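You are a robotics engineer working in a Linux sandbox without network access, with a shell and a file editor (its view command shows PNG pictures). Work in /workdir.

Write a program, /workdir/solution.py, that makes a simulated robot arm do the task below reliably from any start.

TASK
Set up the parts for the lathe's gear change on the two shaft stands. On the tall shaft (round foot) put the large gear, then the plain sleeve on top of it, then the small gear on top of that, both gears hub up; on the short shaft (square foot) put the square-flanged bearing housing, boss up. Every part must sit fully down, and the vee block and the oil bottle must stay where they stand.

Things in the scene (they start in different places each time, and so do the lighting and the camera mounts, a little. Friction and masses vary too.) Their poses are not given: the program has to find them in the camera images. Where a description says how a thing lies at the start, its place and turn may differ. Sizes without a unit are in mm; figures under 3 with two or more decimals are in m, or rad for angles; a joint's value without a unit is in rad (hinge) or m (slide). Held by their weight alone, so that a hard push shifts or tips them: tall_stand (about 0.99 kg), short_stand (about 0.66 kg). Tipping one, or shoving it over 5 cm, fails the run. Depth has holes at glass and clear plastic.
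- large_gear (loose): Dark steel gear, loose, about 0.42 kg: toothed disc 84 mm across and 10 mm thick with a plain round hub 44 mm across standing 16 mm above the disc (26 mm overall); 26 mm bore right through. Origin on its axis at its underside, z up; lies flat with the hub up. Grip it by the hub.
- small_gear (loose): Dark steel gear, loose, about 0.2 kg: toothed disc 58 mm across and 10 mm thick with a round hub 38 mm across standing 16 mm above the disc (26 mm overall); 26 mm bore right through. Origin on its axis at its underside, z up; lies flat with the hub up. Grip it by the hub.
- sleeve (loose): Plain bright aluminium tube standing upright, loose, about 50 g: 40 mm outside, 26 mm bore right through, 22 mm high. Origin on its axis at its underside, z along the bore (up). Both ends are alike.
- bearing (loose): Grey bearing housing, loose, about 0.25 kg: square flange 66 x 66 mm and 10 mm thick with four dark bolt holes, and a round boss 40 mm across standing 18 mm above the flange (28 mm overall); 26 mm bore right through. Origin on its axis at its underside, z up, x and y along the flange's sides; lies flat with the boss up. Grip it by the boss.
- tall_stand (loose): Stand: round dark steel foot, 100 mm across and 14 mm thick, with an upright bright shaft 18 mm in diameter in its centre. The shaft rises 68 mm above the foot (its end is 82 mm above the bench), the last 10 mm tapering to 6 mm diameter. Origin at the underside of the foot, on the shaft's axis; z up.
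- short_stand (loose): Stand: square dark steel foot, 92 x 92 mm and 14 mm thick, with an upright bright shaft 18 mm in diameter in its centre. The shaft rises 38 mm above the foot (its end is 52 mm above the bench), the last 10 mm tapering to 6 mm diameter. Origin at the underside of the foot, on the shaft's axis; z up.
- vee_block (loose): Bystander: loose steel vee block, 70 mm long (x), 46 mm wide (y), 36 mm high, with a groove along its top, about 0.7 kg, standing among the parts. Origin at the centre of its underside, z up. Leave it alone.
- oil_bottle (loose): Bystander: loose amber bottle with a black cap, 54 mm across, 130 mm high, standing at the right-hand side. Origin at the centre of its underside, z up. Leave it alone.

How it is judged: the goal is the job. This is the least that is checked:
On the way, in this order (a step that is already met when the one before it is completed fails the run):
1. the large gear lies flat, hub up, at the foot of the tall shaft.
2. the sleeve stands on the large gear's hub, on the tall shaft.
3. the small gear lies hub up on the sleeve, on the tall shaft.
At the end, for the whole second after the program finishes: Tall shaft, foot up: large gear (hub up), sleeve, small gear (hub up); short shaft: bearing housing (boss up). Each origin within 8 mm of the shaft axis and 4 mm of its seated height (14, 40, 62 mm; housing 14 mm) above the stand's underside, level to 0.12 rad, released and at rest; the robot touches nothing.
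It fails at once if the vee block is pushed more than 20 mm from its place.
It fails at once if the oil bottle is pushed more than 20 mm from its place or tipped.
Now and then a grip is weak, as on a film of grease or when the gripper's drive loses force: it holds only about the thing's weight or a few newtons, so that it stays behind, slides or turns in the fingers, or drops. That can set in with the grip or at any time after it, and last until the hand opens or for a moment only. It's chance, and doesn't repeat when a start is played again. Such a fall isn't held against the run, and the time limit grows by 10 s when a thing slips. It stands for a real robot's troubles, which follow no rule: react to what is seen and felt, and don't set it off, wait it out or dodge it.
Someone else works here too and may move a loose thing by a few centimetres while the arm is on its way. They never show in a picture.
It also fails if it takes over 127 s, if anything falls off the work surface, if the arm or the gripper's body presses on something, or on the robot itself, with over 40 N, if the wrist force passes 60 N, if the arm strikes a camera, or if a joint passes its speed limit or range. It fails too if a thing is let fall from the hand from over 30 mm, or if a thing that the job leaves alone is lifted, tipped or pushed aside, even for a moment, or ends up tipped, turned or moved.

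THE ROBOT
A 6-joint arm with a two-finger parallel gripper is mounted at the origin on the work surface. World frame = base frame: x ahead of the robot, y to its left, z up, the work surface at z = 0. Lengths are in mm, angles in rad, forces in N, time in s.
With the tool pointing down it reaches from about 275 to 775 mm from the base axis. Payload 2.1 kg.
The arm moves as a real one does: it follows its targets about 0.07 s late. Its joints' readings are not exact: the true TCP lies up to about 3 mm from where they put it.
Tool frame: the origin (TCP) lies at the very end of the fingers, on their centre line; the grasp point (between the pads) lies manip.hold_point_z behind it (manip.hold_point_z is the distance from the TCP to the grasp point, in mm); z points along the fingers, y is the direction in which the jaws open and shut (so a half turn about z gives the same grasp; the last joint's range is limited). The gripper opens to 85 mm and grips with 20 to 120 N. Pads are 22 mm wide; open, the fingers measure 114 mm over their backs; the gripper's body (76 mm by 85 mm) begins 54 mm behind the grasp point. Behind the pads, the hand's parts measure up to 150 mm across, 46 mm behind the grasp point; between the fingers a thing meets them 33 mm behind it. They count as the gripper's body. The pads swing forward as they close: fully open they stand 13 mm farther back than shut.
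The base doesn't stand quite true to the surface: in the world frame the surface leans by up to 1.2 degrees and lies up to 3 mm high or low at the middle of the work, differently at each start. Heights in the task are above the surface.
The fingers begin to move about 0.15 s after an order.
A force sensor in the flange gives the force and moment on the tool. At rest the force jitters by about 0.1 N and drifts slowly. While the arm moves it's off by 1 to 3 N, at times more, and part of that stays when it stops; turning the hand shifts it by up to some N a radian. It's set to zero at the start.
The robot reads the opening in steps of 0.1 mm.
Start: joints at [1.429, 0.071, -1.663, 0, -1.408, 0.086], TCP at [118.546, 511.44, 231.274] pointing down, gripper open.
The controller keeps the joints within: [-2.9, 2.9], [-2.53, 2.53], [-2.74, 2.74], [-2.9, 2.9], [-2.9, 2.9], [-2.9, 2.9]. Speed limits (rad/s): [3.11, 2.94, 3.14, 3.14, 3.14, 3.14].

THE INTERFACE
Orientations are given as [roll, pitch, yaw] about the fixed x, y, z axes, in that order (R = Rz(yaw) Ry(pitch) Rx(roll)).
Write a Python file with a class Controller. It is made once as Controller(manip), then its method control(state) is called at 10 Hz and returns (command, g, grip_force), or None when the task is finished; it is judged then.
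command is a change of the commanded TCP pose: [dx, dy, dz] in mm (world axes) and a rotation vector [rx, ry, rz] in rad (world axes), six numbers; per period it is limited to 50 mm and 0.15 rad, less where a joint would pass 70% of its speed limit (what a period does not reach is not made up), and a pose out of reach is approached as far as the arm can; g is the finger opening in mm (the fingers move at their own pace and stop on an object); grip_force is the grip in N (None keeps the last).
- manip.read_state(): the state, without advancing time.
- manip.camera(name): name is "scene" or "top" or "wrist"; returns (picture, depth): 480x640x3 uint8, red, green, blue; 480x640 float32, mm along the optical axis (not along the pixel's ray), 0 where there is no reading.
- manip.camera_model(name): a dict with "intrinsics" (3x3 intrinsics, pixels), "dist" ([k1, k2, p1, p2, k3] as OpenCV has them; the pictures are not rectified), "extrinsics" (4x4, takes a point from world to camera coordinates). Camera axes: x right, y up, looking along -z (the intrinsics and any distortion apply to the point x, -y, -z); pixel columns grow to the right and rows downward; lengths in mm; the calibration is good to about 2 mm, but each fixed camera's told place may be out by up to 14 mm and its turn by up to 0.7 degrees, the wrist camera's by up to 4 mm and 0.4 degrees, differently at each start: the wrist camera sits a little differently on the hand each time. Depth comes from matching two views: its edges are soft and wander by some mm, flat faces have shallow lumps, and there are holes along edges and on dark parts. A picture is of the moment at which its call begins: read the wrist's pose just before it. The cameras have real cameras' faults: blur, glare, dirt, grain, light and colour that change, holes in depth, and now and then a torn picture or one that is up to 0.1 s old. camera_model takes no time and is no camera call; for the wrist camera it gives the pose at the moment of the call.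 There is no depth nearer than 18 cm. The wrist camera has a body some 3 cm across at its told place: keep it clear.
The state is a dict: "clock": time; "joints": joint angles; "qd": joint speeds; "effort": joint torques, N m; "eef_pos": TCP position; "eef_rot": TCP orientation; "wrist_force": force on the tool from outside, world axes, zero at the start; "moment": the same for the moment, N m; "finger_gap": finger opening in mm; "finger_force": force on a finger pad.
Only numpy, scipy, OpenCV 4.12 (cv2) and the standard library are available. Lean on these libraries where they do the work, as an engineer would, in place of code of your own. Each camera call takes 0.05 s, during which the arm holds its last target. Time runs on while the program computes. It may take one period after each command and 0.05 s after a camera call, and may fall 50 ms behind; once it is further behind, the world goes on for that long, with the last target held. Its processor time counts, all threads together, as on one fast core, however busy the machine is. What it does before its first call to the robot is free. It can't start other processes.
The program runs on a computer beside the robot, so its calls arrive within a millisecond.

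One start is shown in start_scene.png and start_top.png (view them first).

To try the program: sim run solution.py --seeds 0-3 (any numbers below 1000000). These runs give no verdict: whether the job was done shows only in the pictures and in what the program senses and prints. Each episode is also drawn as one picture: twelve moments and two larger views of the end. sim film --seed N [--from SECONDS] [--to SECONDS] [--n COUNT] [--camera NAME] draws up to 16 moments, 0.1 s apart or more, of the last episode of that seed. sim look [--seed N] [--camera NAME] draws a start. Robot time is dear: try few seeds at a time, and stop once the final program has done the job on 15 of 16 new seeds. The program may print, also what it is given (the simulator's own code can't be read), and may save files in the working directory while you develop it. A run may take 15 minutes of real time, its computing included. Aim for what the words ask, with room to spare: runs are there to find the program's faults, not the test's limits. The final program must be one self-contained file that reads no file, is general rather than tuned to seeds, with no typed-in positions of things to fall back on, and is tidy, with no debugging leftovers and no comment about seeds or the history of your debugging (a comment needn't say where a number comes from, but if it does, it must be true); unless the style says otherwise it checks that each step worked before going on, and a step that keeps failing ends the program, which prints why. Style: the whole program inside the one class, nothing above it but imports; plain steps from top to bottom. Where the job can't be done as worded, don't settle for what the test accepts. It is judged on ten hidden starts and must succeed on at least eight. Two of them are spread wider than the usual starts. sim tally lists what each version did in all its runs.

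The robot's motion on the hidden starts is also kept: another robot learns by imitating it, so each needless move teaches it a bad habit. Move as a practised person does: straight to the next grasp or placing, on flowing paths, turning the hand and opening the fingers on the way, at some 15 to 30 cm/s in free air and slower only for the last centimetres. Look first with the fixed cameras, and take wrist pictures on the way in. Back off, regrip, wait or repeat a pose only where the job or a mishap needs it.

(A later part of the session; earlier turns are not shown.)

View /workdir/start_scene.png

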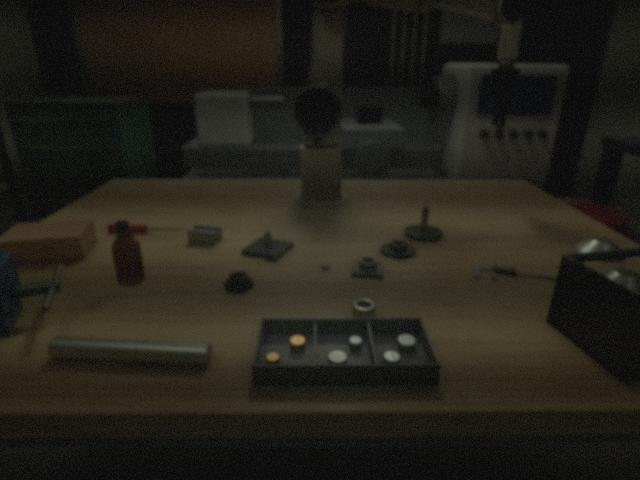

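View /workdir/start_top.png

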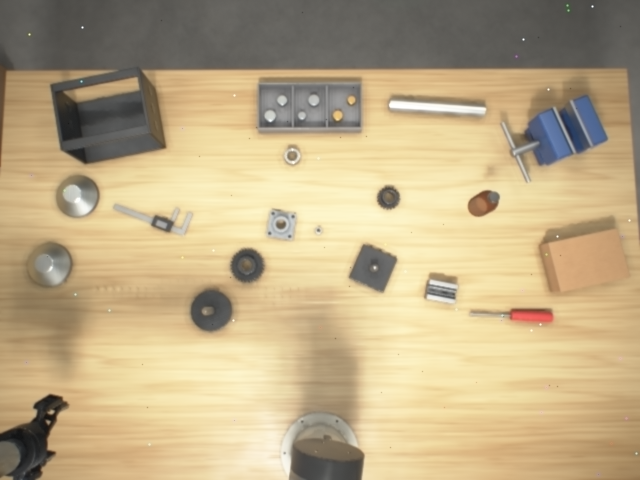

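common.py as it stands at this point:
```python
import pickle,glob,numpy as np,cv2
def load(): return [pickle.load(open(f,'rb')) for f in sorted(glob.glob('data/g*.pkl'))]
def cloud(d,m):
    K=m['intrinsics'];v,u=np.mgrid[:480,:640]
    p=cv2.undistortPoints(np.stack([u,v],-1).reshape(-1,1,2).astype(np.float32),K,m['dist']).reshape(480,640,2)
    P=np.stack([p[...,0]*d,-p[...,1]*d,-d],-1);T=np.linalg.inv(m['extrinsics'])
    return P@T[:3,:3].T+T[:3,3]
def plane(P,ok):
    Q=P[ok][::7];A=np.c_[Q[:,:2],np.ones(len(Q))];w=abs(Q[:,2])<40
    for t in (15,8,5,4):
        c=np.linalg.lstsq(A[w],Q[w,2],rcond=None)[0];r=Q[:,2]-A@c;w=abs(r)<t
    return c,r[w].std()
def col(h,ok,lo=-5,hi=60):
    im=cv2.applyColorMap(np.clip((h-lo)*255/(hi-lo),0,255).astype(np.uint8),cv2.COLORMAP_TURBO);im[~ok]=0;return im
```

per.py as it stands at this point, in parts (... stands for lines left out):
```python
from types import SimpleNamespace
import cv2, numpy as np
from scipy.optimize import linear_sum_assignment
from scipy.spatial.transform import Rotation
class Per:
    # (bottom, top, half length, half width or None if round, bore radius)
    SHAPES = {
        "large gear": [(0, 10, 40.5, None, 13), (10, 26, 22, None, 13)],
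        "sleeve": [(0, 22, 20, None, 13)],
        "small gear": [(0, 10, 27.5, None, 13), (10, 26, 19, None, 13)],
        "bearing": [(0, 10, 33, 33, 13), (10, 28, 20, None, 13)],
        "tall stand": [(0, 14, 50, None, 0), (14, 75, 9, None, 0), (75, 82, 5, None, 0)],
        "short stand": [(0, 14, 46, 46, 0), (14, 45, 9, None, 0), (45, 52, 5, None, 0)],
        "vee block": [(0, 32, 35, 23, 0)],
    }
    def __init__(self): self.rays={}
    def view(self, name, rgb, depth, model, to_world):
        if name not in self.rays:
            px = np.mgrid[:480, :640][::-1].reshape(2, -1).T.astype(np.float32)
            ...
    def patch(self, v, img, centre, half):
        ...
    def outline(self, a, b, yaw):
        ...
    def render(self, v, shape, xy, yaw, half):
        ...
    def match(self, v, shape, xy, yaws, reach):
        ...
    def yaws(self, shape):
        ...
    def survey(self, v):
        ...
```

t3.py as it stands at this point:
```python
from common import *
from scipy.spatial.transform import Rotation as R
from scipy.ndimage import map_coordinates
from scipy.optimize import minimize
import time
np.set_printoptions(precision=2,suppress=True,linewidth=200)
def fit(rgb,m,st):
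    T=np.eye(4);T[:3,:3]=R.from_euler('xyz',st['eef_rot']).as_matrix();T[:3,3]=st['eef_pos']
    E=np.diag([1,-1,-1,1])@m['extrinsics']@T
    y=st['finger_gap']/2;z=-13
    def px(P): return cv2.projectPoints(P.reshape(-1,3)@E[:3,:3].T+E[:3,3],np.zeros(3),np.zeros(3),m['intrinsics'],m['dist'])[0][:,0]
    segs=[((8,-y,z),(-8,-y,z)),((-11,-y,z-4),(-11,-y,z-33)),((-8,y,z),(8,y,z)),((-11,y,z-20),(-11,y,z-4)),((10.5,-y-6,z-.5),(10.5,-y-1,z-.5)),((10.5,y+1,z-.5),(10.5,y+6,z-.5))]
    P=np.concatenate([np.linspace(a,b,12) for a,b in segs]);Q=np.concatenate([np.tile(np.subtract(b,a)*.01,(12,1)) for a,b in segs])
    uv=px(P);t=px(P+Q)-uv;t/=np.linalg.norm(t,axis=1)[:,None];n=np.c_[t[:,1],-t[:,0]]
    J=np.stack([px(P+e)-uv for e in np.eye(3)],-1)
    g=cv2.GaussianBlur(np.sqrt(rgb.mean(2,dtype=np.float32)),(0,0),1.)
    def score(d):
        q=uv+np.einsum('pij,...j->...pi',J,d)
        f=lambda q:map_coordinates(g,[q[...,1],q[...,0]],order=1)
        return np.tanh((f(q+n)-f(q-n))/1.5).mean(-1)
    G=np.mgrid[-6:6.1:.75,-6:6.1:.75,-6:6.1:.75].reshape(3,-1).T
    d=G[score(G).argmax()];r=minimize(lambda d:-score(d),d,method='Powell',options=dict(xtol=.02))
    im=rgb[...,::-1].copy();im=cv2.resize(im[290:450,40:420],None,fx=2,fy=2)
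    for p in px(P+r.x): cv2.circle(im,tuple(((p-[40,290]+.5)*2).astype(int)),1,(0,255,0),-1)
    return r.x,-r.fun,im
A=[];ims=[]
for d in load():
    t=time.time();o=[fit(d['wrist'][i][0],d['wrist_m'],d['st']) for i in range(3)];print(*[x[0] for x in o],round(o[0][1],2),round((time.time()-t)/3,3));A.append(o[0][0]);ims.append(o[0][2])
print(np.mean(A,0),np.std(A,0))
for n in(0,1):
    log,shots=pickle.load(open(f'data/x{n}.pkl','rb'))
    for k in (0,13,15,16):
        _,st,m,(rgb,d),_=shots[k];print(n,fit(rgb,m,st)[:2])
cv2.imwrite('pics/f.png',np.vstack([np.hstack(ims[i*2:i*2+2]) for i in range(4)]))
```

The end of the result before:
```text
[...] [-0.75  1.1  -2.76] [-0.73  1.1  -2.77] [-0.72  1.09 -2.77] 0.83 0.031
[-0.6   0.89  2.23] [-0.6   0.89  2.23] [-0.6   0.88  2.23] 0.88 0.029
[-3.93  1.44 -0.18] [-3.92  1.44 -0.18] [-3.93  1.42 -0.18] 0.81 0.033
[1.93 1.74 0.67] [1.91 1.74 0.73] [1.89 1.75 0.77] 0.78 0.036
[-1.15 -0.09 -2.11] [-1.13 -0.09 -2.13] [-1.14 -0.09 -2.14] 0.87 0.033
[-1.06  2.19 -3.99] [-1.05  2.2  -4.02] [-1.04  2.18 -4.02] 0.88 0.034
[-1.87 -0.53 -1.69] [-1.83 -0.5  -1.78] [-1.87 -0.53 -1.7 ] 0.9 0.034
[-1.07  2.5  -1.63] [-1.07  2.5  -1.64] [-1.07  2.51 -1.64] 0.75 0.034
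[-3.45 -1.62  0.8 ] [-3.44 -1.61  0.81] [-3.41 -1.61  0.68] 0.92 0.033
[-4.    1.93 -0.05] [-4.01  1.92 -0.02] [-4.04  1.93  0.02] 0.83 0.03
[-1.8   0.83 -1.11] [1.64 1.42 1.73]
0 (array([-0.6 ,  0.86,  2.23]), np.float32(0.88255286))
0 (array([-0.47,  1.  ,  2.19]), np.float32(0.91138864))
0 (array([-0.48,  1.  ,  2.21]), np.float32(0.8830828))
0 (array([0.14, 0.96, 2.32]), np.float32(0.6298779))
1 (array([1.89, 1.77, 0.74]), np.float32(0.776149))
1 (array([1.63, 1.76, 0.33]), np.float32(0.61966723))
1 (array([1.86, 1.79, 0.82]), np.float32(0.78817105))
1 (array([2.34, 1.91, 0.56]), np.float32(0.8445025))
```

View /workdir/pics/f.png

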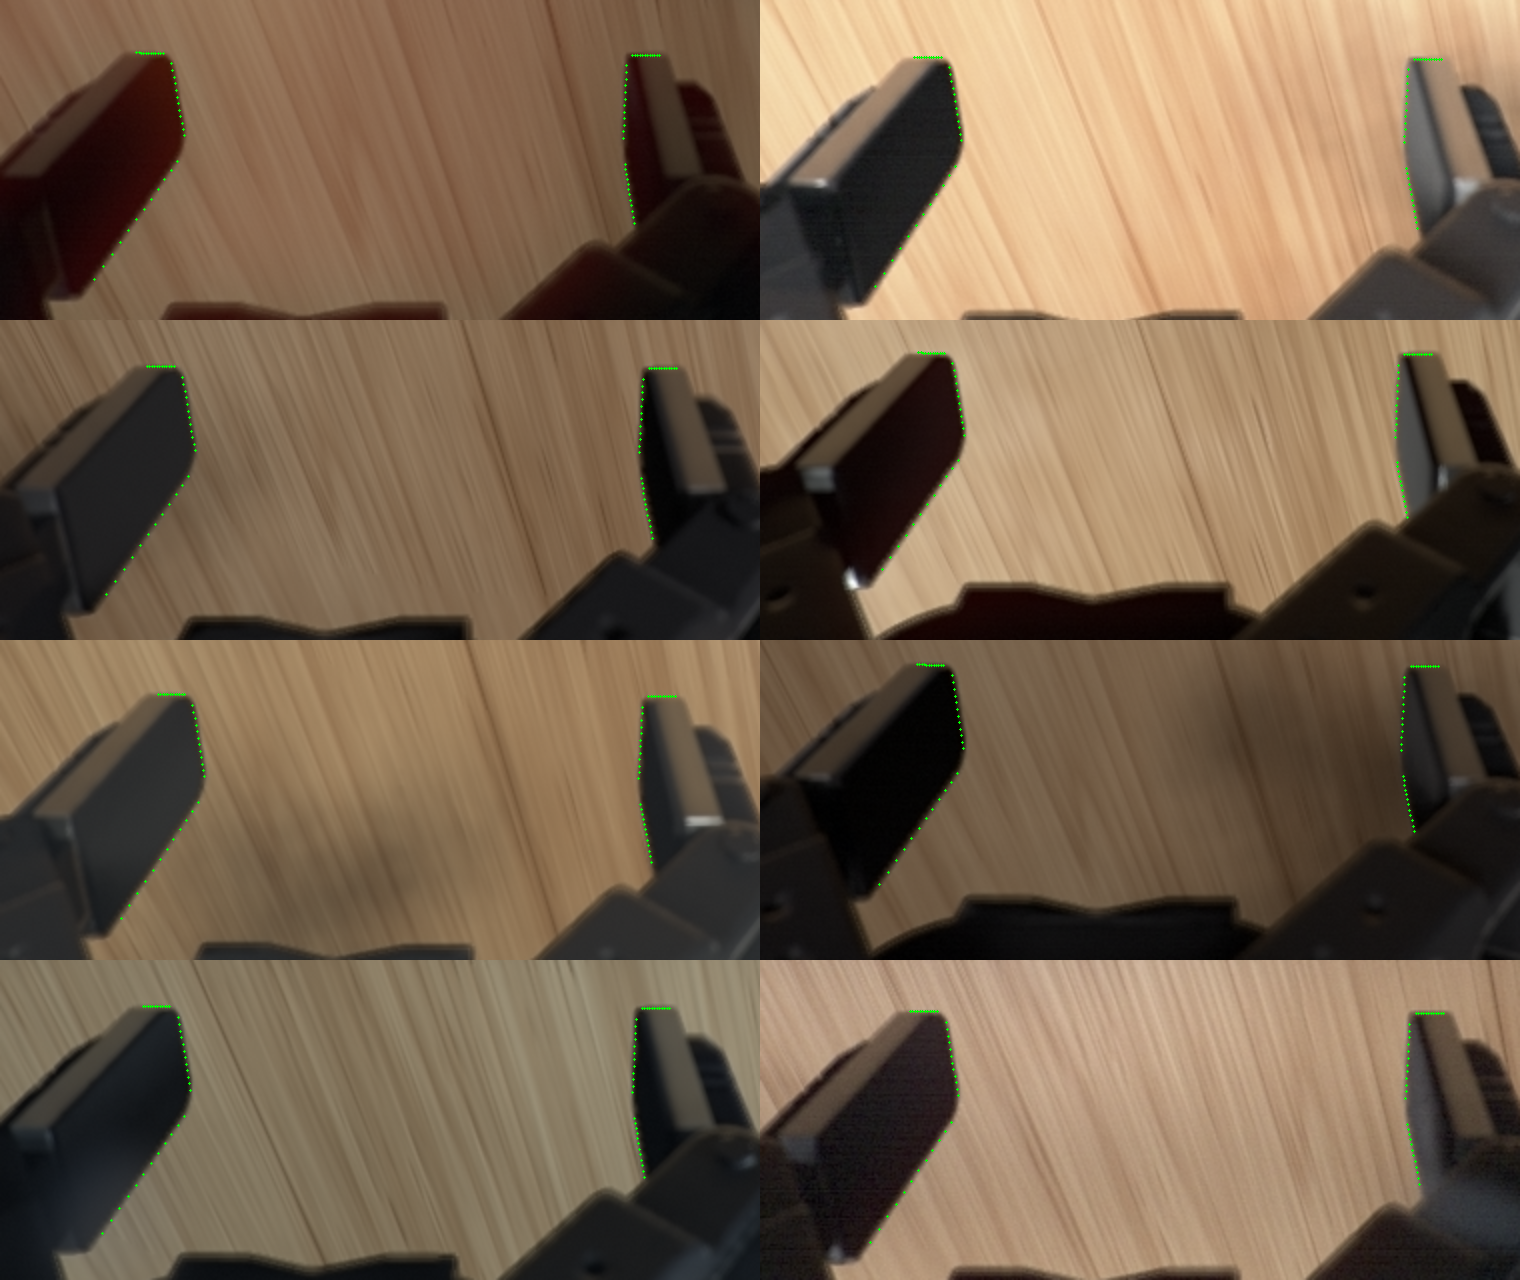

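```bash
cd /workdir; cat > solution.py <<'E'
from types import SimpleNamespace

import cv2
import numpy as np
from scipy.ndimage import map_coordinates
from scipy.optimize import linear_sum_assignment, minimize
from scipy.spatial.distance import cdist
from scipy.spatial.transform import Rotation


class Controller:
    """Stacks the gear-change parts on the two shaft stands. Units: mm, rad, N, s.

    The top camera finds everything roughly; the wrist camera refines each part and
    stand on the way in. A hand pose is (x, y, z, tilt about x, tilt about y, yaw).
    Steps that move the arm are generators that yield once per control period.
    """

    class GiveUp(Exception):
        """A step keeps failing."""

    JOB = [("large gear", "tall stand"), ("sleeve", "tall stand"),
           ("small gear", "tall stand"), ("bearing", "short stand")]

    # Layers from the bottom up: (bottom, top, half width, square?, bore radius).
    # The gears' radii are taken at half tooth depth.
    SHAPES = {
        "large gear": [(0, 10, 40.5, False, 13), (10, 26, 22, False, 13)],
        "sleeve": [(0, 22, 20, False, 13)],
        "small gear": [(0, 10, 27.5, False, 13), (10, 26, 19, False, 13)],
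        "bearing": [(0, 10, 33, True, 13), (10, 28, 20, False, 13)],
        "tall stand": [(0, 14, 50, False, 0), (14, 75, 9, False, 0), (75, 82, 5, False, 0)],
        "short stand": [(0, 14, 46, True, 0), (14, 45, 9, False, 0), (45, 52, 5, False, 0)],
    }
    FOOT = 14            # thickness of a stand's foot
    BOTTLE = 130         # height given to whatever returns no depth
    GRIP_HEIGHT = {"large gear": 12, "sleeve": 5, "small gear": 12.5, "bearing": 12.5}
    GRIP_FORCE = 30
    JAW_ROOM = 24        # opening beyond the gripped diameter
    PERIOD = 0.1
    RAMP = 4             # periods over which a stroke gathers or loses speed
    CRUISE, VERTICAL, TURN = 270, 180, 1.2
    TRIES = 5

    def __init__(self, manip):
        self.manip = manip
        self.rays = {}
        self.things = {}
        self.stacks = {"tall stand": [], "short stand": []}
        self.held = None
        self.camera_offset = np.zeros(3)
        self.opening = 85
        self.plan = np.zeros((0, 6))
        self.pose = None
        self.steps = self.job()

    def control(self, state):
        self.state = state
        if self.pose is None:
            self.pose = np.r_[state["eef_pos"], 0, 0, state["eef_rot"][2]]
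        try:
            next(self.steps)
        except StopIteration:
            return None
        except self.GiveUp as reason:
            print(f"Stopped: {reason}")
            return None
        step = self.plan[:1].sum(0)
        self.plan = self.plan[1:]
        turn = self.rotation(self.pose + step) * self.rotation(self.pose).inv()
        self.pose = self.pose + step
        return np.r_[step[:3], turn.as_rotvec()], self.opening, self.GRIP_FORCE

    # ------------------------------------------------------------------ the job

    def job(self):
        self.calibrate_wrist_camera()
        self.survey()
        for part, stand in self.JOB:
            for _ in range(self.TRIES):
                if not (yield from self.pick(part)):
                    continue
                if (yield from self.place(part, stand)):
                    break
            else:
                raise self.GiveUp(f"the {part} is not on the {stand} after {self.TRIES} tries")
        yield from self.finish_strokes()
        print("All four parts are seated.")

    def pick(self, part):
        """Grip the part by its hub. True if it is in the hand."""
        width = 2 * self.SHAPES[part][-1][2]
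        grip = self.GRIP_HEIGHT[part]
        self.opening = width + self.JAW_ROOM
        if not (yield from self.approach(part, hover=45, work=grip)):
            raise self.GiveUp(f"cannot see the {part}")
        self.steer(self.above(part, grip), 80)
        if (yield from self.feel(10, until=2)):
            print(f"The fingers struck something above the {part}.")
            yield from self.rise(40)
            return False
        self.opening = width - 12
        for _ in range(15):
            before = self.state["finger_gap"]
            yield
            if self.state["finger_gap"] < width + 6 and abs(self.state["finger_gap"] - before) < 0.5:
                break
        if abs(self.state["finger_gap"] - width) > 3:
            print(f"Missed the {part}: the fingers stopped at {self.state['finger_gap']:.1f} mm.")
            yield from self.let_go(part)
            yield from self.rise(40)
            return False
        self.held = part
        return True

    def place(self, part, stand):
        """Lower the held part down the shaft until it bears. True if it is seen seated."""
        grip = self.GRIP_HEIGHT[part]
        tip = self.SHAPES[stand][-1][1]
        seat = self.stack_height(stand) + grip
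        seen = yield from self.approach(stand, hover=tip + grip + 14, work=seat)
        if self.lost_grip():
            print(f"The {part} slipped from the fingers.")
            self.things[part].pos[:2] = self.state["eef_pos"][:2]
            self.brake()
            yield from self.let_go(part)
            return False
        if not seen:
            raise self.GiveUp(f"cannot see the {stand}")
        self.steer(self.above(stand, seat + 14), 100)
        touched = yield from self.feel(8, until=self.RAMP - 1)
        if not touched:
            self.steer(self.above(stand, seat + 2), 40)
            self.steer(self.above(stand, seat - 2.5), 12, delay=len(self.plan) - self.RAMP + 1)
            touched = yield from self.feel(4)
        self.note("contact", touched, self.state["eef_pos"][2] - self.above(stand, seat)[2])
        yield from self.let_go(part)
        self.stacks[stand].append(part)
        self.steer(self.above(stand, tip + 22), self.VERTICAL)
        yield from self.finish_strokes(until=self.RAMP - 1)
        return self.is_seated(part, stand)

    def approach(self, name, hover, work):
        """Travel to `hover` over a thing, following it with the wrist camera on the way in.

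        Returns, still moving, once two sightings agree and the hand is lined up.
        """
        goal = self.above(name, hover)
        goal[5] = self.best_yaw(name, work)
        self.travel(goal)
        last, agreed, misses = None, False, 0
        for tick in range(200):
            yield
            if self.lost_grip():
                return False
            to_go = np.linalg.norm(self.plan[:, :2].sum(0))
            ending = len(self.plan) < self.RAMP
            if to_go > 110 or (tick % 2 and not ending):
                continue
            if self.sight(name):
                now = self.things[name].pos
                agreed = last is not None and np.linalg.norm(now - last) < 2.5
                last = now
                self.steer(self.above(name, hover), 150)
            else:
                agreed = False
                misses += ending
            if agreed and ending and to_go < 8:
                return True
            if misses > 5:
                break
        return False

    def let_go(self, part):
        width = 2 * self.SHAPES[part][-1][2]
        self.held = None
        self.opening = width + self.JAW_ROOM
        for _ in range(15):
            yield
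            if self.state["finger_gap"] > width + 6:
                return
        raise self.GiveUp("the fingers do not open")

    def lost_grip(self):
        return self.held is not None and self.state["finger_gap"] < 2 * self.SHAPES[self.held][-1][2] - 5

    def stack_height(self, stand):
        return self.FOOT + sum(self.SHAPES[part][-1][1] for part in self.stacks[stand])

    def shape(self, name):
        """The layers of a thing; for a stand, with the parts that are on it."""
        layers, base = list(self.SHAPES[name]), self.FOOT
        for part in self.stacks.get(name, []):
            layers += [(base + lo, base + hi, half, False, bore) for lo, hi, half, _, bore in self.SHAPES[part]]
            base = layers[-1][1]
        return layers

    def note(self, *a):
        pass

    # ------------------------------------------------------------------- motion

    @staticmethod
    def rotation(pose):
        return Rotation.from_rotvec([pose[3], pose[4], 0]) * Rotation.from_euler("xyz", [np.pi, 0, pose[5]])

    def goal(self):
        return self.pose + self.plan.sum(0)

    def above(self, name, height):
        """The hand pose on a thing's axis, `height` over its underside, at the planned yaw."""
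        thing = self.things[name]
        return np.r_[thing.pos + height * thing.axis, -thing.axis[1], thing.axis[0], self.goal()[5]]

    def stroke(self, change, speed):
        """The steps, period by period, of one straight move with soft ends."""
        duration = max(np.linalg.norm(change[:3]) / speed, np.linalg.norm(change[3:]) / self.TURN)
        pace = np.convolve(np.ones(max(1, int(np.ceil(duration / self.PERIOD - 0.2)))), np.hanning(self.RAMP + 2)[1:-1])
        return np.outer(pace / pace.sum(), change)

    def add(self, steps, delay=0):
        """Lay a stroke over those already planned, so that they blend."""
        delay = max(delay, 0)
        end = delay + len(steps)
        self.plan = np.vstack([self.plan, np.zeros((max(0, end - len(self.plan)), 6))])
        self.plan[delay:end] += steps

    def steer(self, goal, speed, delay=0):
        change = goal - self.goal()
        if np.linalg.norm(change[:3]) < 1.5 and abs(change[3:]).max() < 0.01 and len(self.plan):
            self.plan = self.plan + change / len(self.plan)
        else:
            self.add(self.stroke(change, speed), delay)

    def travel(self, goal):
        """Rise, cross and come down in one arc that clears everything on the way."""
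        start = self.goal()
        cross = self.stroke((goal - start) * [1, 1, 0, 1, 1, 1], self.CRUISE)
        path = start + cross.cumsum(0)
        floor = self.safe_height(path[:, :2])
        away = np.linalg.norm((path - start) * [1, 1, 0, 0, 0, 60], axis=1) > 2
        short = np.linalg.norm((path - goal) * [1, 1, 0, 0, 0, 60], axis=1) > 2
        top = max(start[2], goal[2], floor[away & short].max(initial=0))
        floor = np.minimum(floor, top) - 3
        self.add(self.stroke(np.eye(6)[2] * (top - start[2]), self.VERTICAL))
        rising = self.pose[2] + self.plan[:, 2].cumsum()
        wait = max([0] + [np.argmax(rising >= floor[k]) - k for k in np.flatnonzero(away)])
        self.add(cross, wait)
        down = self.stroke(np.eye(6)[2] * (goal[2] - top), self.VERTICAL)
        sinking = top + down[:, 2].cumsum()
        begin = max([len(cross) - len(down)] + [k + 1 - np.sum(sinking >= floor[k])
                                                for k in np.flatnonzero(short) if floor[k] > goal[2]])
        self.add(down, wait + begin)

    def brake(self):
        self.plan = np.outer([0.6, 0.25], self.plan[:1].sum(0))

    def rise(self, height):
        self.steer(self.goal() + np.eye(6)[2] * height, self.VERTICAL)
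        yield from self.finish_strokes(until=self.RAMP - 1)

    def finish_strokes(self, until=0):
        while len(self.plan) > until:
            yield

    def feel(self, limit, until=0):
        """Follow the plan, but stop where the hand is pushed. True if it was."""
        rest = self.state["wrist_force"]
        while len(self.plan) > until:
            yield
            push = self.state["wrist_force"] - rest
            if push[2] > limit or np.hypot(*push[:2]) > 2 * limit:
                self.plan = np.r_[self.state["eef_pos"] - self.pose[:3], 0, 0, 0][None]
                return True
        return False

    # ---------------------------------------------------------------- clearance

    def obstacles(self, skip=None):
        """Points (x, y, height) on everything that stands on the bench."""
        points = [self.clutter]
        stacked = sum(self.stacks.values(), [])
        for name, thing in self.things.items():
            if name not in stacked and name not in (skip, self.held):
                for _, top, half, square, _ in self.shape(name):
                    rim = self.outline(half * (1.41 if square else 1), False, 0)[::3] + thing.pos[:2]
                    points.append(np.c_[rim, np.full(len(rim), top)])
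        return np.vstack(points)

    def safe_height(self, path):
        """The lowest TCP height at which the hand may move sideways at each point of a path."""
        points = self.obstacles()
        distance = cdist(path, points[:, :2])
        hang = self.GRIP_HEIGHT[self.held] if self.held else 0
        need = np.maximum.reduce([np.where(distance < radius, points[:, 2] + margin, 0).max(1)
                                  for radius, margin in ((75, hang + 16), (105, -25), (130, -105))])
        return self.bench_height(path) + np.maximum(need, 35 if self.held else 70)

    def best_yaw(self, name, height):
        """The yaw nearest the present one that keeps the hand clear at work on a thing."""
        pos = self.things[name].pos
        points = self.obstacles(skip=name) - [pos[0], pos[1], height]
        points = points[np.hypot(points[:, 0], points[:, 1]) < 170]
        outward = np.arctan2(pos[1], pos[0])
        now = self.goal()[5]
        yaws = now + np.arange(-40, 41) * 0.1
        yaws = yaws[abs(yaws - outward) < 2.2]
        cos, sin = np.cos(yaws)[:, None], np.sin(yaws)[:, None]
        x, y = cos * points[:, 0] + sin * points[:, 1], sin * points[:, 0] - cos * points[:, 1]
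        room = np.full(len(yaws), 30.0)
        # Fingers, their links, the body and the camera: centre, half size, height over the TCP.
        for cx, cy, hx, hy, bottom in ((0, 0, 14, 50, 0), (0, 0, 20, 75, 35), (0, 0, 43, 43, 70), (80, 25, 25, 25, 120)):
            gap = np.hypot(np.maximum(abs(x - cx) - hx, 0), np.maximum(abs(y - cy) - hy, 0))
            room = np.minimum(room, gap[:, points[:, 2] > bottom - 8].min(1, initial=30))
        cost = abs(yaws - now) + 1.5 * np.maximum(abs(yaws - outward) - 0.8, 0) + ((30 - room) / 8) ** 2
        return yaws[cost.argmin()]

    def bench_height(self, xy):
        return xy @ self.plane[:2] + self.plane[2]

    # ------------------------------------------------------------------- seeing

    def calibrate_wrist_camera(self):
        """Find how the wrist camera is shifted on the hand from the open pads' edges."""
        y, z = self.state["finger_gap"] / 2, -14
        edges = np.array([[(8, -y, z), (-8, -y, z)], [(-11, -y, z - 4), (-11, -y, z - 33)],
                          [(-8, y, z), (8, y, z)], [(-11, y, z - 20), (-11, y, z - 4)],
                          [(10.5, -y - 6, z - 0.5), (10.5, -y - 1, z - 0.5)],
                          [(10.5, y + 1, z - 0.5), (10.5, y + 6, z - 0.5)]])
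        model = self.manip.camera_model("wrist")
        hand = Rotation.from_euler("xyz", self.state["eef_rot"])
        to_camera = (np.diag([1, -1, -1, 1]) @ model["extrinsics"])[:3]

        def project(points):
            seen = (hand.apply(points) + self.state["eef_pos"]) @ to_camera[:, :3].T + to_camera[:, 3]
            return cv2.projectPoints(seen, np.zeros(3), np.zeros(3), model["intrinsics"], model["dist"])[0][:, 0]

        points = np.linspace(edges[:, 0], edges[:, 1], 12).reshape(-1, 3)
        pixels = project(points)
        along = np.tile(project(edges[:, 1]) - project(edges[:, 0]), (12, 1))
        outward = along[:, ::-1] * [1, -1] / np.linalg.norm(along, axis=1)[:, None]
        per_mm = np.stack([project(points + axis) - pixels for axis in np.eye(3)], -1)
        shifts = np.mgrid[-6:6.1:0.8, -6:6.1:0.8, -6:6.1:0.8].reshape(3, -1).T
        for _ in range(self.TRIES):
            grey = cv2.GaussianBlur(np.sqrt(self.manip.camera("wrist")[0].mean(2, dtype=np.float32)), (0, 0), 1)

            def contrast(shift):
                at = pixels + np.einsum("pij,...j->...pi", per_mm, shift)
                outer, inner = (map_coordinates(grey, [p[..., 1], p[..., 0]], order=1) for p in (at + outward, at - outward))
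                return np.tanh((outer - inner) / 1.5).mean(-1)

            best = minimize(lambda s: -contrast(s), shifts[contrast(shifts).argmax()], method="Powell", options={"xtol": 0.05})
            self.note("calib", best.x, best.fun)
            if -best.fun > 0.35:
                self.camera_offset = -best.x
                return
        print("The pads are not clear in the wrist picture; using the camera's told place.")

    def look(self, camera, frames=1):
        """Take a picture, find the bench in it, and give each pixel's height over the bench."""
        model = self.manip.camera_model(camera)
        pose = np.linalg.inv(model["extrinsics"]) @ np.diag([1, -1, -1, 1])
        shots = [self.manip.camera(camera) for _ in range(frames)]
        depth = sum(d for _, d in shots) / np.maximum(sum((d > 0).astype(np.float32) for _, d in shots), 1)
        if camera == "wrist":
            pose[:3, 3] += self.rotation(self.pose).apply(self.camera_offset)
            hand = cv2.morphologyEx((depth < 185).astype(np.uint8), cv2.MORPH_OPEN, np.ones((15, 15)))
            depth[cv2.dilate(hand, np.ones((9, 9))) > 0] = 0
        if camera not in self.rays:
            pixels = np.mgrid[:480, :640][::-1].reshape(2, -1).T.astype(np.float32)
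            rays = cv2.undistortPoints(pixels[:, None], model["intrinsics"], model["dist"]).reshape(480, 640, 2)
            self.rays[camera] = np.dstack([rays, np.ones((480, 640), np.float32)])
        rays = self.rays[camera]

        points = (rays[::6, ::6] * depth[::6, ::6, None])[depth[::6, ::6] > 0] @ pose[:3, :3].T + pose[:3, 3]
        basis = np.c_[points[:, :2], np.ones(len(points))]
        level = points[:, 2] - (self.bench_height(points[:, :2]) if self.things else 0)
        counts, bins = np.histogram(level, 20, (-40, 40))
        flat = abs(level - bins[counts.argmax()] - 2) < (6 if self.things else 25)
        for tolerance in (6, 5, 4, 3, 3):
            plane = np.linalg.lstsq(basis[flat], points[flat, 2], rcond=None)[0]
            flat = abs(points[:, 2] - basis @ plane) < tolerance
        bench = np.eye(4)
        bench[:3, :3] = Rotation.from_rotvec([plane[1], -plane[0], 0]).as_matrix()
        bench[2, 3] = plane[2]

        pose = np.linalg.inv(bench) @ pose
        height = depth * (rays @ pose[2, :3].astype(np.float32)) + np.float32(pose[2, 3])
        height[depth == 0] = np.nan
        cell, blur = (1.0, 0.9) if camera == "wrist" else (2.0, 4.0)
        return SimpleNamespace(rgb=shots[0][0], depth=depth, rays=rays, height=height, model=model, plane=plane,
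                               bench=bench, turn=pose[:3, :3], eye=pose[:3, 3], cell=cell, blur=blur)

    @staticmethod
    def patch(view, image, centre, half):
        """A square of an image, resampled on a regular grid on the bench."""
        n = int(half / view.cell)
        grid = np.diag([view.cell, view.cell, 0.0])
        grid[:, 2] = np.r_[centre - n * view.cell, 0] - view.eye
        maps = cv2.initUndistortRectifyMap(view.model["intrinsics"], view.model["dist"], np.linalg.inv(view.turn.T @ grid),
                                           np.eye(3), (2 * n + 1, 2 * n + 1), cv2.CV_32FC1)
        return cv2.remap(image, *maps, cv2.INTER_LINEAR, borderValue=(np.nan,) * 4)

    @staticmethod
    def outline(half, square, yaw):
        angles = yaw + np.pi / 4 + np.linspace(0, 2 * np.pi, 4 if square else 48, endpoint=False)
        return half * (np.sqrt(2) if square else 1) * np.c_[np.cos(angles), np.sin(angles)]

    def render(self, view, shape, xy, yaw, half):
        """The height patch that a shape standing at xy would give."""
        n = int(half / view.cell)
        image = np.zeros((2 * n + 1, 2 * n + 1), np.float32)
        slices = []
        for lo, hi, size, square, bore in shape:
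            rings = [self.outline(size - 0.4 * view.cell, square, yaw)]
            if bore:
                rings.append(self.outline(bore + 0.4 * view.cell, False, 0))
            slices += [(h, rings) for h in np.linspace(lo, hi, int((hi - lo) / 2.5) + 2)]
        for h, rings in sorted(slices, key=lambda s: s[0]):
            scale = view.eye[2] / (view.eye[2] - h)
            shift = (xy - view.eye[:2]) * (scale - 1)
            polygons = [np.round(((ring * scale + shift) / view.cell + n) * 16).astype(np.int32) for ring in rings]
            cv2.fillPoly(image, polygons, float(h), shift=4)
        return image

    def match(self, view, shape, xy, yaws, reach, colour=None):
        """Where, within `reach` of xy, a shape best explains the heights seen.

        `misfit` is the squared error as a share of the shape's own squared heights.
        `colour`, an image of how unlike the bench each pixel is, adds the outline as evidence.
        """
        half = min(110, 10 + max((size * (1.41 if square else 1) * view.eye[2] + abs(xy - view.eye[:2]).max() * top)
                                 / (view.eye[2] - top) for _, top, size, square, _ in shape)) // 2 * 2
        seen = self.patch(view, view.height, xy, half + reach)
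        valid = np.isfinite(seen).astype(np.float32)
        seen = np.clip(np.nan_to_num(seen), -5, 100)

        def slide(image, template):
            return cv2.matchTemplate(image, template.astype(np.float32), cv2.TM_CCORR)

        fits = []
        for yaw in yaws:
            model = self.render(view, shape, xy, yaw, half)
            body = model > 0
            around = cv2.distanceTransform((~body).astype(np.uint8), cv2.DIST_L2, 3) < 9 / view.cell
            model = cv2.GaussianBlur(model, (0, 0), view.blur / view.cell) * around
            energy = slide(valid, model ** 2)
            cost = (slide(seen ** 2, around) - 2 * slide(seen, model) + energy) / (abs(energy) + 1e3)
            share = slide(valid, body) / body.sum()
            cost[share < 0.12] = 9
            if colour is not None:
                unlike = np.nan_to_num(self.patch(view, colour, xy, half + reach))
                cost += 0.3 * (1 - cv2.matchTemplate(unlike, body.astype(np.float32), cv2.TM_CCOEFF_NORMED).max())
            i, j = np.unravel_index(cost.argmin(), cost.shape)
            shift = np.array([j, i], float) - len(cost) // 2
            if 0 < min(i, j) and max(i, j) < len(cost) - 1:
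                shift += [(a - c) / (2 * (a - 2 * b + c) + 1e-9) for a, b, c in (cost[i, j - 1:j + 2], cost[i - 1:i + 2, j])]
            fits.append(SimpleNamespace(xy=xy + shift * view.cell, yaw=yaw, misfit=cost[i, j], share=share[i, j]))
        return min(fits, key=lambda fit: fit.misfit)

    def yaws(self, name):
        return np.arange(6) * np.pi / 12 if self.SHAPES[name][0][3] else [0.0]

    def survey(self):
        """Find the parts and stands, and map all else on the bench, with the top camera."""
        centre, half = np.array([400.0, 0]), 660
        for _ in range(3):
            view = self.look("top", frames=2)
            height = self.patch(view, view.height, centre, half)
            smooth = cv2.GaussianBlur(np.nan_to_num(height), (0, 0), 1.5)
            _, labels, stats, middles = cv2.connectedComponentsWithStats((smooth > 6).astype(np.uint8))
            middles = centre - half + middles * view.cell
            area, radius = stats[:, cv2.CC_STAT_AREA] * view.cell ** 2, np.hypot(*middles.T)
            blobs = np.flatnonzero((area > 500) & (area < 25000) & (radius > 230) & (radius < 840))
            if len(blobs) < len(self.SHAPES):
                continue
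            rgb = cv2.blur(view.rgb, (2, 2))
            wood = cv2.resize(cv2.medianBlur(rgb[::4, ::4].copy(), 25), (640, 480)).astype(np.float32)
            colour = np.minimum(np.linalg.norm(rgb - wood, axis=2) / (np.linalg.norm(wood, axis=2) + 5), 0.4)
            fits = [[self.match(view, shape, middles[blob], self.yaws(name), 14, colour) for blob in blobs]
                    for name, shape in self.SHAPES.items()]
            misfits = np.array([[fit.misfit for fit in row] for row in fits])
            rows, chosen = linear_sum_assignment(misfits)
            self.note("survey", misfits, chosen)
            if misfits[rows, chosen].max() < 0.55:
                break
        else:
            raise self.GiveUp("the top camera does not show all the parts and stands")

        self.plane = view.plane
        for name, row, k in zip(self.SHAPES, fits, chosen):
            pos = (view.bench @ np.r_[row[k].xy, 0, 1])[:3]
            self.things[name] = SimpleNamespace(pos=pos, axis=view.bench[:3, 2], yaw=row[k].yaw, sighted=False)
        glass = cv2.morphologyEx(np.isnan(height).astype(np.uint8), cv2.MORPH_OPEN, np.ones((13, 13))) > 0
        other = (labels > 0) & ~np.isin(labels, blobs[chosen]) & (smooth < 200)
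        i, j = 3 * np.array(np.nonzero((other | glass)[::3, ::3]))
        xy = centre - half + np.c_[j, i] * view.cell
        xy += (view.eye[:2] - xy) * smooth[i, j, None] / view.eye[2]
        clutter = np.c_[xy, np.where(glass[i, j], self.BOTTLE, smooth[i, j])]
        own_arm = (np.hypot(*xy.T) < 200) | (xy[:, 0] < 150)
        self.clutter = clutter[~own_arm & (np.hypot(*xy.T) < 950)]

    def sight(self, name):
        """Update a thing's place from a wrist picture. True if it was recognised."""
        view, thing, shape = self.look("wrist"), self.things[name], self.shape(name)
        xy = (np.linalg.inv(view.bench) @ np.r_[thing.pos, 1])[:2]
        fit = self.match(view, shape, xy, [thing.yaw], 10)
        if fit.misfit > 0.06:
            fit = self.match(view, shape, xy, self.yaws(name), 70)
        yaws = fit.yaw + np.array([-0.1, -0.04, 0, 0.04, 0.1]) if shape[0][3] else [0.0]
        fit = self.match(view, shape, fit.xy, yaws, 6)
        self.note("sight", name, view, fit)
        if fit.misfit > 0.1:
            return False
        thing.pos, thing.axis, thing.yaw = (view.bench @ np.r_[fit.xy, 0, 1])[:3], view.bench[:3, 2], fit.yaw
        self.plane = view.plane
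        return True

    def is_seated(self, part, stand):
        """Check in a wrist picture that the part's top ring is where it belongs on the shaft."""
        view = self.look("wrist")
        valid = np.isfinite(view.height)
        points = (view.rays[valid] * view.depth[valid, None]) @ view.turn.T + view.eye
        xy = (np.linalg.inv(view.bench) @ np.r_[self.things[stand].pos, 1])[:2]
        radius = np.linalg.norm(points[:, :2] - xy, axis=1)
        ring = points[(radius > 14) & (radius < self.SHAPES[part][-1][2] - 1), 2]
        error = np.percentile(ring, [25, 50, 70]) - self.stack_height(stand) if len(ring) else None
        self.note("seated", view, len(ring), error)
        return True
E
cat > devtail.py <<'E'


import os, pickle, time
Base = Controller
class Controller(Base):
    def __init__(s, m):
        super().__init__(m); s.dir=f'data/r{time.time_ns()//1000%10**9}'; os.makedirs(s.dir); s.log=[]; s.n=0; s.ev=[]; print('DIR',s.dir)
        np.set_printoptions(precision=2,suppress=True,linewidth=200)
    def control(s, st):
        try: r=super().control(st)
        finally:
            with open(s.dir+'/log.pkl','ab') as f: pickle.dump((st,s.pose.copy(),s.opening,s.held),f)
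        return r
    def out(s,*a):
        with open(s.dir+'/ev.txt','a') as f: print(f"{s.state['clock']:.2f}",*a,file=f)
    def look(s,cam,frames=1):
        v=super().look(cam,frames); s.n+=1
        with open(f'{s.dir}/v{s.n:03}.pkl','wb') as f: pickle.dump({**{k:x for k,x in vars(v).items() if k not in('rays','height','depth','rgb')},'depth':(v.depth*20).astype(np.uint16),'rgb':cv2.imencode('.jpg',v.rgb[::2,::2,::-1])[1],'things':s.things,'stacks':s.stacks,'cam':cam,'st':s.state},f)
        return v
    def note(s,k,*a):
        if k=='sight':
            n,v,f=a; s.out(k,s.n,n,'tcp',s.state['eef_pos'],'->',(v.bench@np.r_[f.xy,0,1])[:3],f'yaw {f.yaw:.2f} mis {f.misfit:.3f} share {f.share:.2f}')
        elif k=='survey':
            s.out(k,a[0][np.arange(len(a[1])),a[1]])
        else: s.out(k,s.n,*[x for x in a if not isinstance(x,SimpleNamespace)])
E
cat > run.sh <<'E'
cat solution.py devtail.py > dev.py; sim run dev.py --seeds $1 2>&1 | tee -a runs.txt
E
cat > t4.py <<'E'
from common import *
import solution,time
cv2.setNumThreads(1)
np.set_printoptions(precision=2,suppress=True,linewidth=200)
class M:
    def __init__(s,d):s.d=d;s.i=0
    def camera_model(s,c):return s.d[c+'_m']
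    def camera(s,c):s.i+=1;return s.d[c][s.i%3]
class C(solution.Controller):
    def note(s,k,*a):
        if k=='survey':
            A=a[0][:,a[1]];own=np.diag(A);M=A+A.T-own[:,None]-own[None]+9*np.eye(6)
            print(own,'swap margin',M.min().round(2),'other',(np.delete(a[0],a[1],1).min(1)-own))
ims=[]
for d in load():
    c=C(M(d));t=time.time();c.control(d['st']);print(round(time.time()-t,2),len(c.clutter),len(c.plan),c.goal())
    im=np.zeros((350,640,3),np.uint8)
    for x,y,h in c.obstacles(): cv2.circle(im,(int(320-y*.45),int(420-x*.45)),1,col(np.array([[h]]),np.array([[True]]),0,140)[0,0].tolist(),-1)
    ims.append(im)
cv2.imwrite('pics/o.png',np.vstack([np.hstack(ims[i*3:i*3+3]) for i in range(2)]))
E
python3 t4.py
```

View /workdir/pics/o.png

```text
[0.1  0.24 0.11 0.1  0.05 0.07] swap margin 0.17 other [0.61 0.23 0.42 0.54 0.43 0.54]
0.72 3356 14 [336.09 383.49  46.32   0.01   0.02   1.34]
[0.11 0.24 0.13 0.17 0.06 0.07] swap margin 0.08 other [0.63 0.17 0.38 0.49 0.32 0.52]
0.78 3195 22 [428.57 154.18  55.47   0.01   0.     1.14]
[0.11 0.2  0.15 0.11 0.07 0.09] swap margin 0.19 other [0.69 0.26 0.43 0.63 0.28 0.43]
0.66 3268 15 [314.77 291.91  50.72  -0.    -0.02   1.34]
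[0.08 0.21 0.15 0.15 0.05 0.05] swap margin 0.15 other [0.77 0.32 0.48 0.62 0.39 0.59]
0.64 3394 34 [ 516.21 -196.64   42.9    -0.      0.02    0.44]
[0.1  0.22 0.14 0.1  0.06 0.11] swap margin 0.06 other [0.61 0.22 0.4  0.53 0.31 0.48]
0.64 3156 31 [499.85 -91.75  53.21   0.02  -0.01   0.64]
[0.11 0.2  0.15 0.12 0.07 0.08] swap margin 0.14 other [0.69 0.4  0.53 0.67 0.34 0.49]
0.68 3323 30 [505.98 -78.4   33.75   0.02   0.     0.64]
[0.09 0.18 0.18 0.16 0.06 0.08] swap margin 0.09 other [0.57 0.22 0.26 0.41 0.31 0.49]
0.74 3259 29 [626.04  72.19  51.05   0.02  -0.02   0.94]
[0.08 0.22 0.14 0.11 0.06 0.07] swap margin 0.12 other [0.7  0.28 0.41 0.6  0.33 0.46]
0.69 3286 34 [ 444.09 -233.92   52.74   -0.01    0.01    0.94]
[0.13 0.19 0.17 0.12 0.07 0.07] swap margin 0.14 other [0.63 0.31 0.42 0.58 0.29 0.47]
0.7 3260 32 [649.88 -25.73  47.79  -0.     0.01   0.74]
[0.1  0.22 0.12 0.15 0.05 0.07] swap margin 0.15 other [0.67 0.25 0.44 0.55 0.34 0.5 ]
0.65 3227 33 [ 512.66 -151.79   47.77   -0.01    0.01    0.54]
[0.11 0.21 0.17 0.12 0.08 0.06] swap margin 0.14 other [0.65 0.36 0.47 0.59 0.33 0.54]
0.72 3269 28 [668.22 204.47  38.67   0.02   0.02   1.14]
[0.08 0.3  0.12 0.18 0.04 0.07] swap margin 0.11 other [0.78 1.23 1.02 0.77 0.38 0.58]
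0.62 3436 25 [501.6   87.55  42.04  -0.01  -0.     1.34]
```

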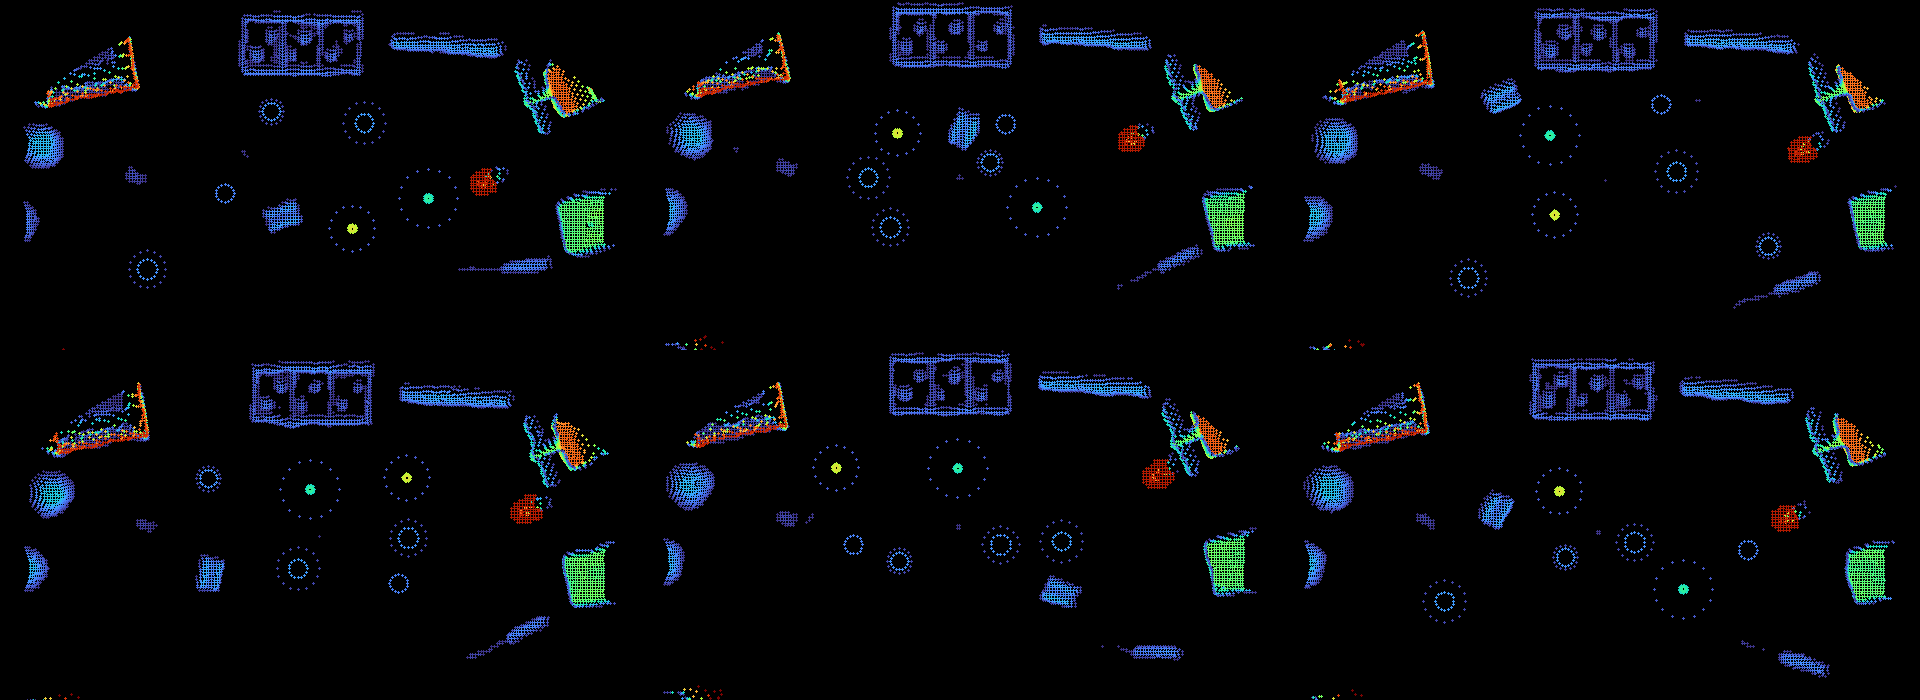

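```bash
cd /workdir; python3 - <<'E'
s=open('solution.py').read()
s=s.replace("""        self.plane = view.plane
        for name, row, k in zip(self.SHAPES, fits, chosen):
            pos = (view.bench @ np.r_[row[k].xy, 0, 1])[:3]
            self.things[name] = SimpleNamespace(pos=pos, axis=view.bench[:3, 2], yaw=row[k].yaw, sighted=False)
""","""        # The bench's level is known better than the top camera's own height.
        self.plane = np.r_[view.plane[:2], -view.plane[:2] @ middles[blobs[chosen]].mean(0)]
        for name, row, k in zip(self.SHAPES, fits, chosen):
            pos = np.r_[row[k].xy, self.bench_height(row[k].xy)]
            self.things[name] = SimpleNamespace(pos=pos, axis=view.bench[:3, 2], yaw=row[k].yaw, sighted=False)
""")
s=s.replace("""        other = (labels > 0) & ~np.isin(labels, blobs[chosen]) & (smooth < 200)
""","""        arm = np.unique(labels[smooth > 260])
        other = ~np.isin(labels, np.r_[0, blobs[chosen], arm])
""")
s=s.replace("""        own_arm = (np.hypot(*xy.T) < 200) | (xy[:, 0] < 150)
        self.clutter = clutter[~own_arm & (np.hypot(*xy.T) < 950)]
""","""        self.clutter = clutter[(xy[:, 0] > 180) & (np.hypot(*xy.T) < 950)]
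""")
open('solution.py','w').write(s)
E
cat > show.py <<'E'
import sys,pickle,numpy as np
np.set_printoptions(precision=1,suppress=True,linewidth=200)
def logs(d):
    f=open(d+'/log.pkl','rb');L=[]
    while True:
        try:L.append(pickle.load(f))
        except EOFError:return L
if __name__=='__main__':
    L=logs(sys.argv[1]);a,b=map(float,sys.argv[2:4])
    for st,p,o,h in L:
        if a<=st['clock']<=b: print(f"{st['clock']:.2f}",st['eef_pos'],f"{st['eef_rot'][2]:.2f} cz {p[2]:.1f}",st['wrist_force'],f"gap {st['finger_gap']:.1f}/{o} ff {st['finger_force']:.0f}",h or '')
E
bash run.sh 0-1; cat $(grep DIR runs.txt | head -1 | awk '{print $2}')/ev.txt
```

```text
seed 0: ran (31.87 s, 0.62 s of it while the program computed)
  peaks (forces smoothed over 0.04 s; joint_speed as a share of its limit): {'wrist_N': 14.65, 'joint_speed': 0.37}
  printed:
    DIR data/r798722512
    The sleeve slipped from the fingers.
    The bearing slipped from the fingers.
    All four parts are seated.
seed 1: ran (27.62 s, 0.67 s of it while the program computed)
  peaks (forces smoothed over 0.04 s; joint_speed as a share of its limit): {'wrist_N': 15.05, 'joint_speed': 0.29}
  printed:
    DIR data/r798820015
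    All four parts are seated.
seed 0 drawn, picture: /workdir/pics/film_16_0.png
seed 1 drawn, picture: /workdir/pics/film_16_1.png
2 run
0.00 calib 0 [-3.23  2.13 -1.23] -0.80596644
0.00 survey [0.11 0.22 0.15 0.18 0.07 0.06]
2.48 sight 2 large gear tcp [374.69 216.26 134.31] -> [418.03 155.     3.55] yaw 0.00 mis 0.016 share 0.84
2.73 sight 3 large gear tcp [405.05 178.19 101.36] -> [418.36 154.32   3.72] yaw 0.00 mis 0.016 share 0.96
2.88 sight 4 large gear tcp [414.97 162.25  83.91] -> [418.19 154.11   3.74] yaw 0.00 mis 0.018 share 0.98
4.83 sight 5 tall stand tcp [552.38 145.09 114.16] -> [629.4  141.21   2.37] yaw 0.00 mis 0.014 share 0.92
4.97 sight 6 tall stand tcp [577.96 142.18 113.03] -> [629.07 141.2    2.43] yaw 0.00 mis 0.018 share 0.79
5.12 sight 7 tall stand tcp [602.83 140.94 113.11] -> [628.71 140.19   2.49] yaw 0.00 mis 0.014 share 0.59
5.28 sight 8 tall stand tcp [620.29 139.7  111.45] -> [628.44 139.72   2.55] yaw 0.00 mis 0.021 share 0.43
6.72 contact 8 True 0.5817675959940303
7.53 seated 9 2345 [-0.9  -0.31  0.07]
8.88 sight 10 sleeve tcp [645.88  -2.12 108.03] -> [ 655.26 -101.67   -0.91] yaw 0.00 mis 0.017 share 0.97
9.12 sight 11 sleeve tcp [648.71 -30.05 108.41] -> [ 655.   -102.2    -0.69] yaw 0.00 mis 0.027 share 0.98
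9.38 sight 12 sleeve tcp [650.77 -58.12 108.73] -> [ 654.66 -102.89   -0.5 ] yaw 0.00 mis 0.019 share 0.97
9.62 sight 13 sleeve tcp [654.01 -86.17  95.44] -> [ 654.03 -103.5    -0.36] yaw 0.00 mis 0.018 share 0.97
9.78 sight 14 sleeve tcp [654.86 -98.14  79.49] -> [ 653.85 -103.63   -0.34] yaw 0.00 mis 0.015 share 0.98
11.72 sight 15 sleeve tcp [653.59 -99.92  62.67] -> [ 652.94 -103.27   -0.33] yaw 0.00 mis 0.018 share 0.98
11.97 sight 16 sleeve tcp [ 653.11 -100.7    65.5 ] -> [ 652.89 -103.34   -0.31] yaw 0.00 mis 0.014 share 0.97
12.12 sight 17 sleeve tcp [ 653.84 -102.51   66.42] -> [ 652.76 -103.37   -0.33] yaw 0.00 mis 0.018 share 0.98
14.38 sight 18 tall stand tcp [640.28  29.64 108.76] -> [628.84 138.24   3.14] yaw 0.00 mis 0.013 share 0.23
14.62 sight 19 tall stand tcp [635.02  80.43 107.78] -> [628.79 138.15   2.86] yaw 0.00 mis 0.005 share 0.42
14.78 sight 20 tall stand tcp [632.08 107.18 107.61] -> [629.24 138.64   2.7 ] yaw 0.00 mis 0.006 share 0.61
14.93 sight 21 tall stand tcp [629.64 125.43 106.18] -> [629.59 138.72   2.59] yaw 0.00 mis 0.007 share 0.72
16.18 contact 21 True 0.2513364249248866
16.88 seated 22 0 None
17.62 sight 23 small gear tcp [601.2   37.68 108.13] -> [564.72 -67.01  -0.24] yaw 0.00 mis 0.025 share 0.98
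17.88 sight 24 small gear tcp [585.59 -12.85 103.22] -> [564.27 -66.96   0.22] yaw 0.00 mis 0.024 share 0.97
18.12 sight 25 small gear tcp [569.69 -56.78  81.04] -> [563.63 -67.13   0.5 ] yaw 0.00 mis 0.023 share 0.97
20.27 sight 26 tall stand tcp [604.51  58.11 117.38] -> [628.95 139.57   3.2 ] yaw 0.00 mis 0.005 share 0.98
20.43 sight 27 tall stand tcp [611.94  83.8  116.03] -> [629.26 139.6    2.97] yaw 0.00 mis 0.005 share 0.88
20.57 sight 28 tall stand tcp [619.98 107.54 115.27] -> [629.32 139.38   2.77] yaw 0.00 mis 0.005 share 0.74
20.73 sight 29 tall stand tcp [625.76 126.67 112.95] -> [629.42 139.52   2.62] yaw 0.00 mis 0.006 share 0.66
21.68 contact 29 True 0.47091488126115166
22.18 seated 30 0 None
22.52 sight 31 bearing tcp [623.7  142.81 107.56] -> [530.31 202.56   3.94] yaw 1.21 mis 0.010 share 0.71
22.77 sight 32 bearing tcp [584.26 167.56 107.34] -> [530.22 203.1    3.85] yaw 1.17 mis 0.007 share 0.94
23.02 sight 33 bearing tcp [541.29 195.42 106.13] -> [530.28 203.69   3.71] yaw 1.17 mis 0.009 share 0.98
23.27 sight 34 bearing tcp [531.61 202.82  82.86] -> [530.34 203.64   3.65] yaw 1.17 mis 0.009 share 0.98
25.12 sight 35 bearing tcp [530.18 200.79  67.13] -> [529.97 203.59   3.66] yaw 1.07 mis 0.020 share 0.98
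25.27 sight 36 bearing tcp [530.61 201.03  62.63] -> [529.96 203.61   3.66] yaw 1.03 mis 0.012 share 0.98
28.02 sight 37 short stand tcp [485.24 -89.89  79.99] -> [ 470.63 -172.63   -0.68] yaw 0.89 mis 0.019 share 0.85
28.18 sight 38 short stand tcp [ 480.69 -117.56   79.92] -> [ 470.43 -172.89   -0.51] yaw 0.93 mis 0.011 share 0.67
28.32 sight 39 short stand tcp [ 476.52 -142.64   79.51] -> [ 469.48 -173.2    -0.39] yaw 0.93 mis 0.009 share 0.47
28.48 sight 40 short stand tcp [ 472.5  -162.79   78.87] -> [ 469.12 -173.42   -0.26] yaw 0.93 mis 0.010 share 0.34
29.62 contact 40 True 0.4170054294606764
30.23 seated 41 0 None
```

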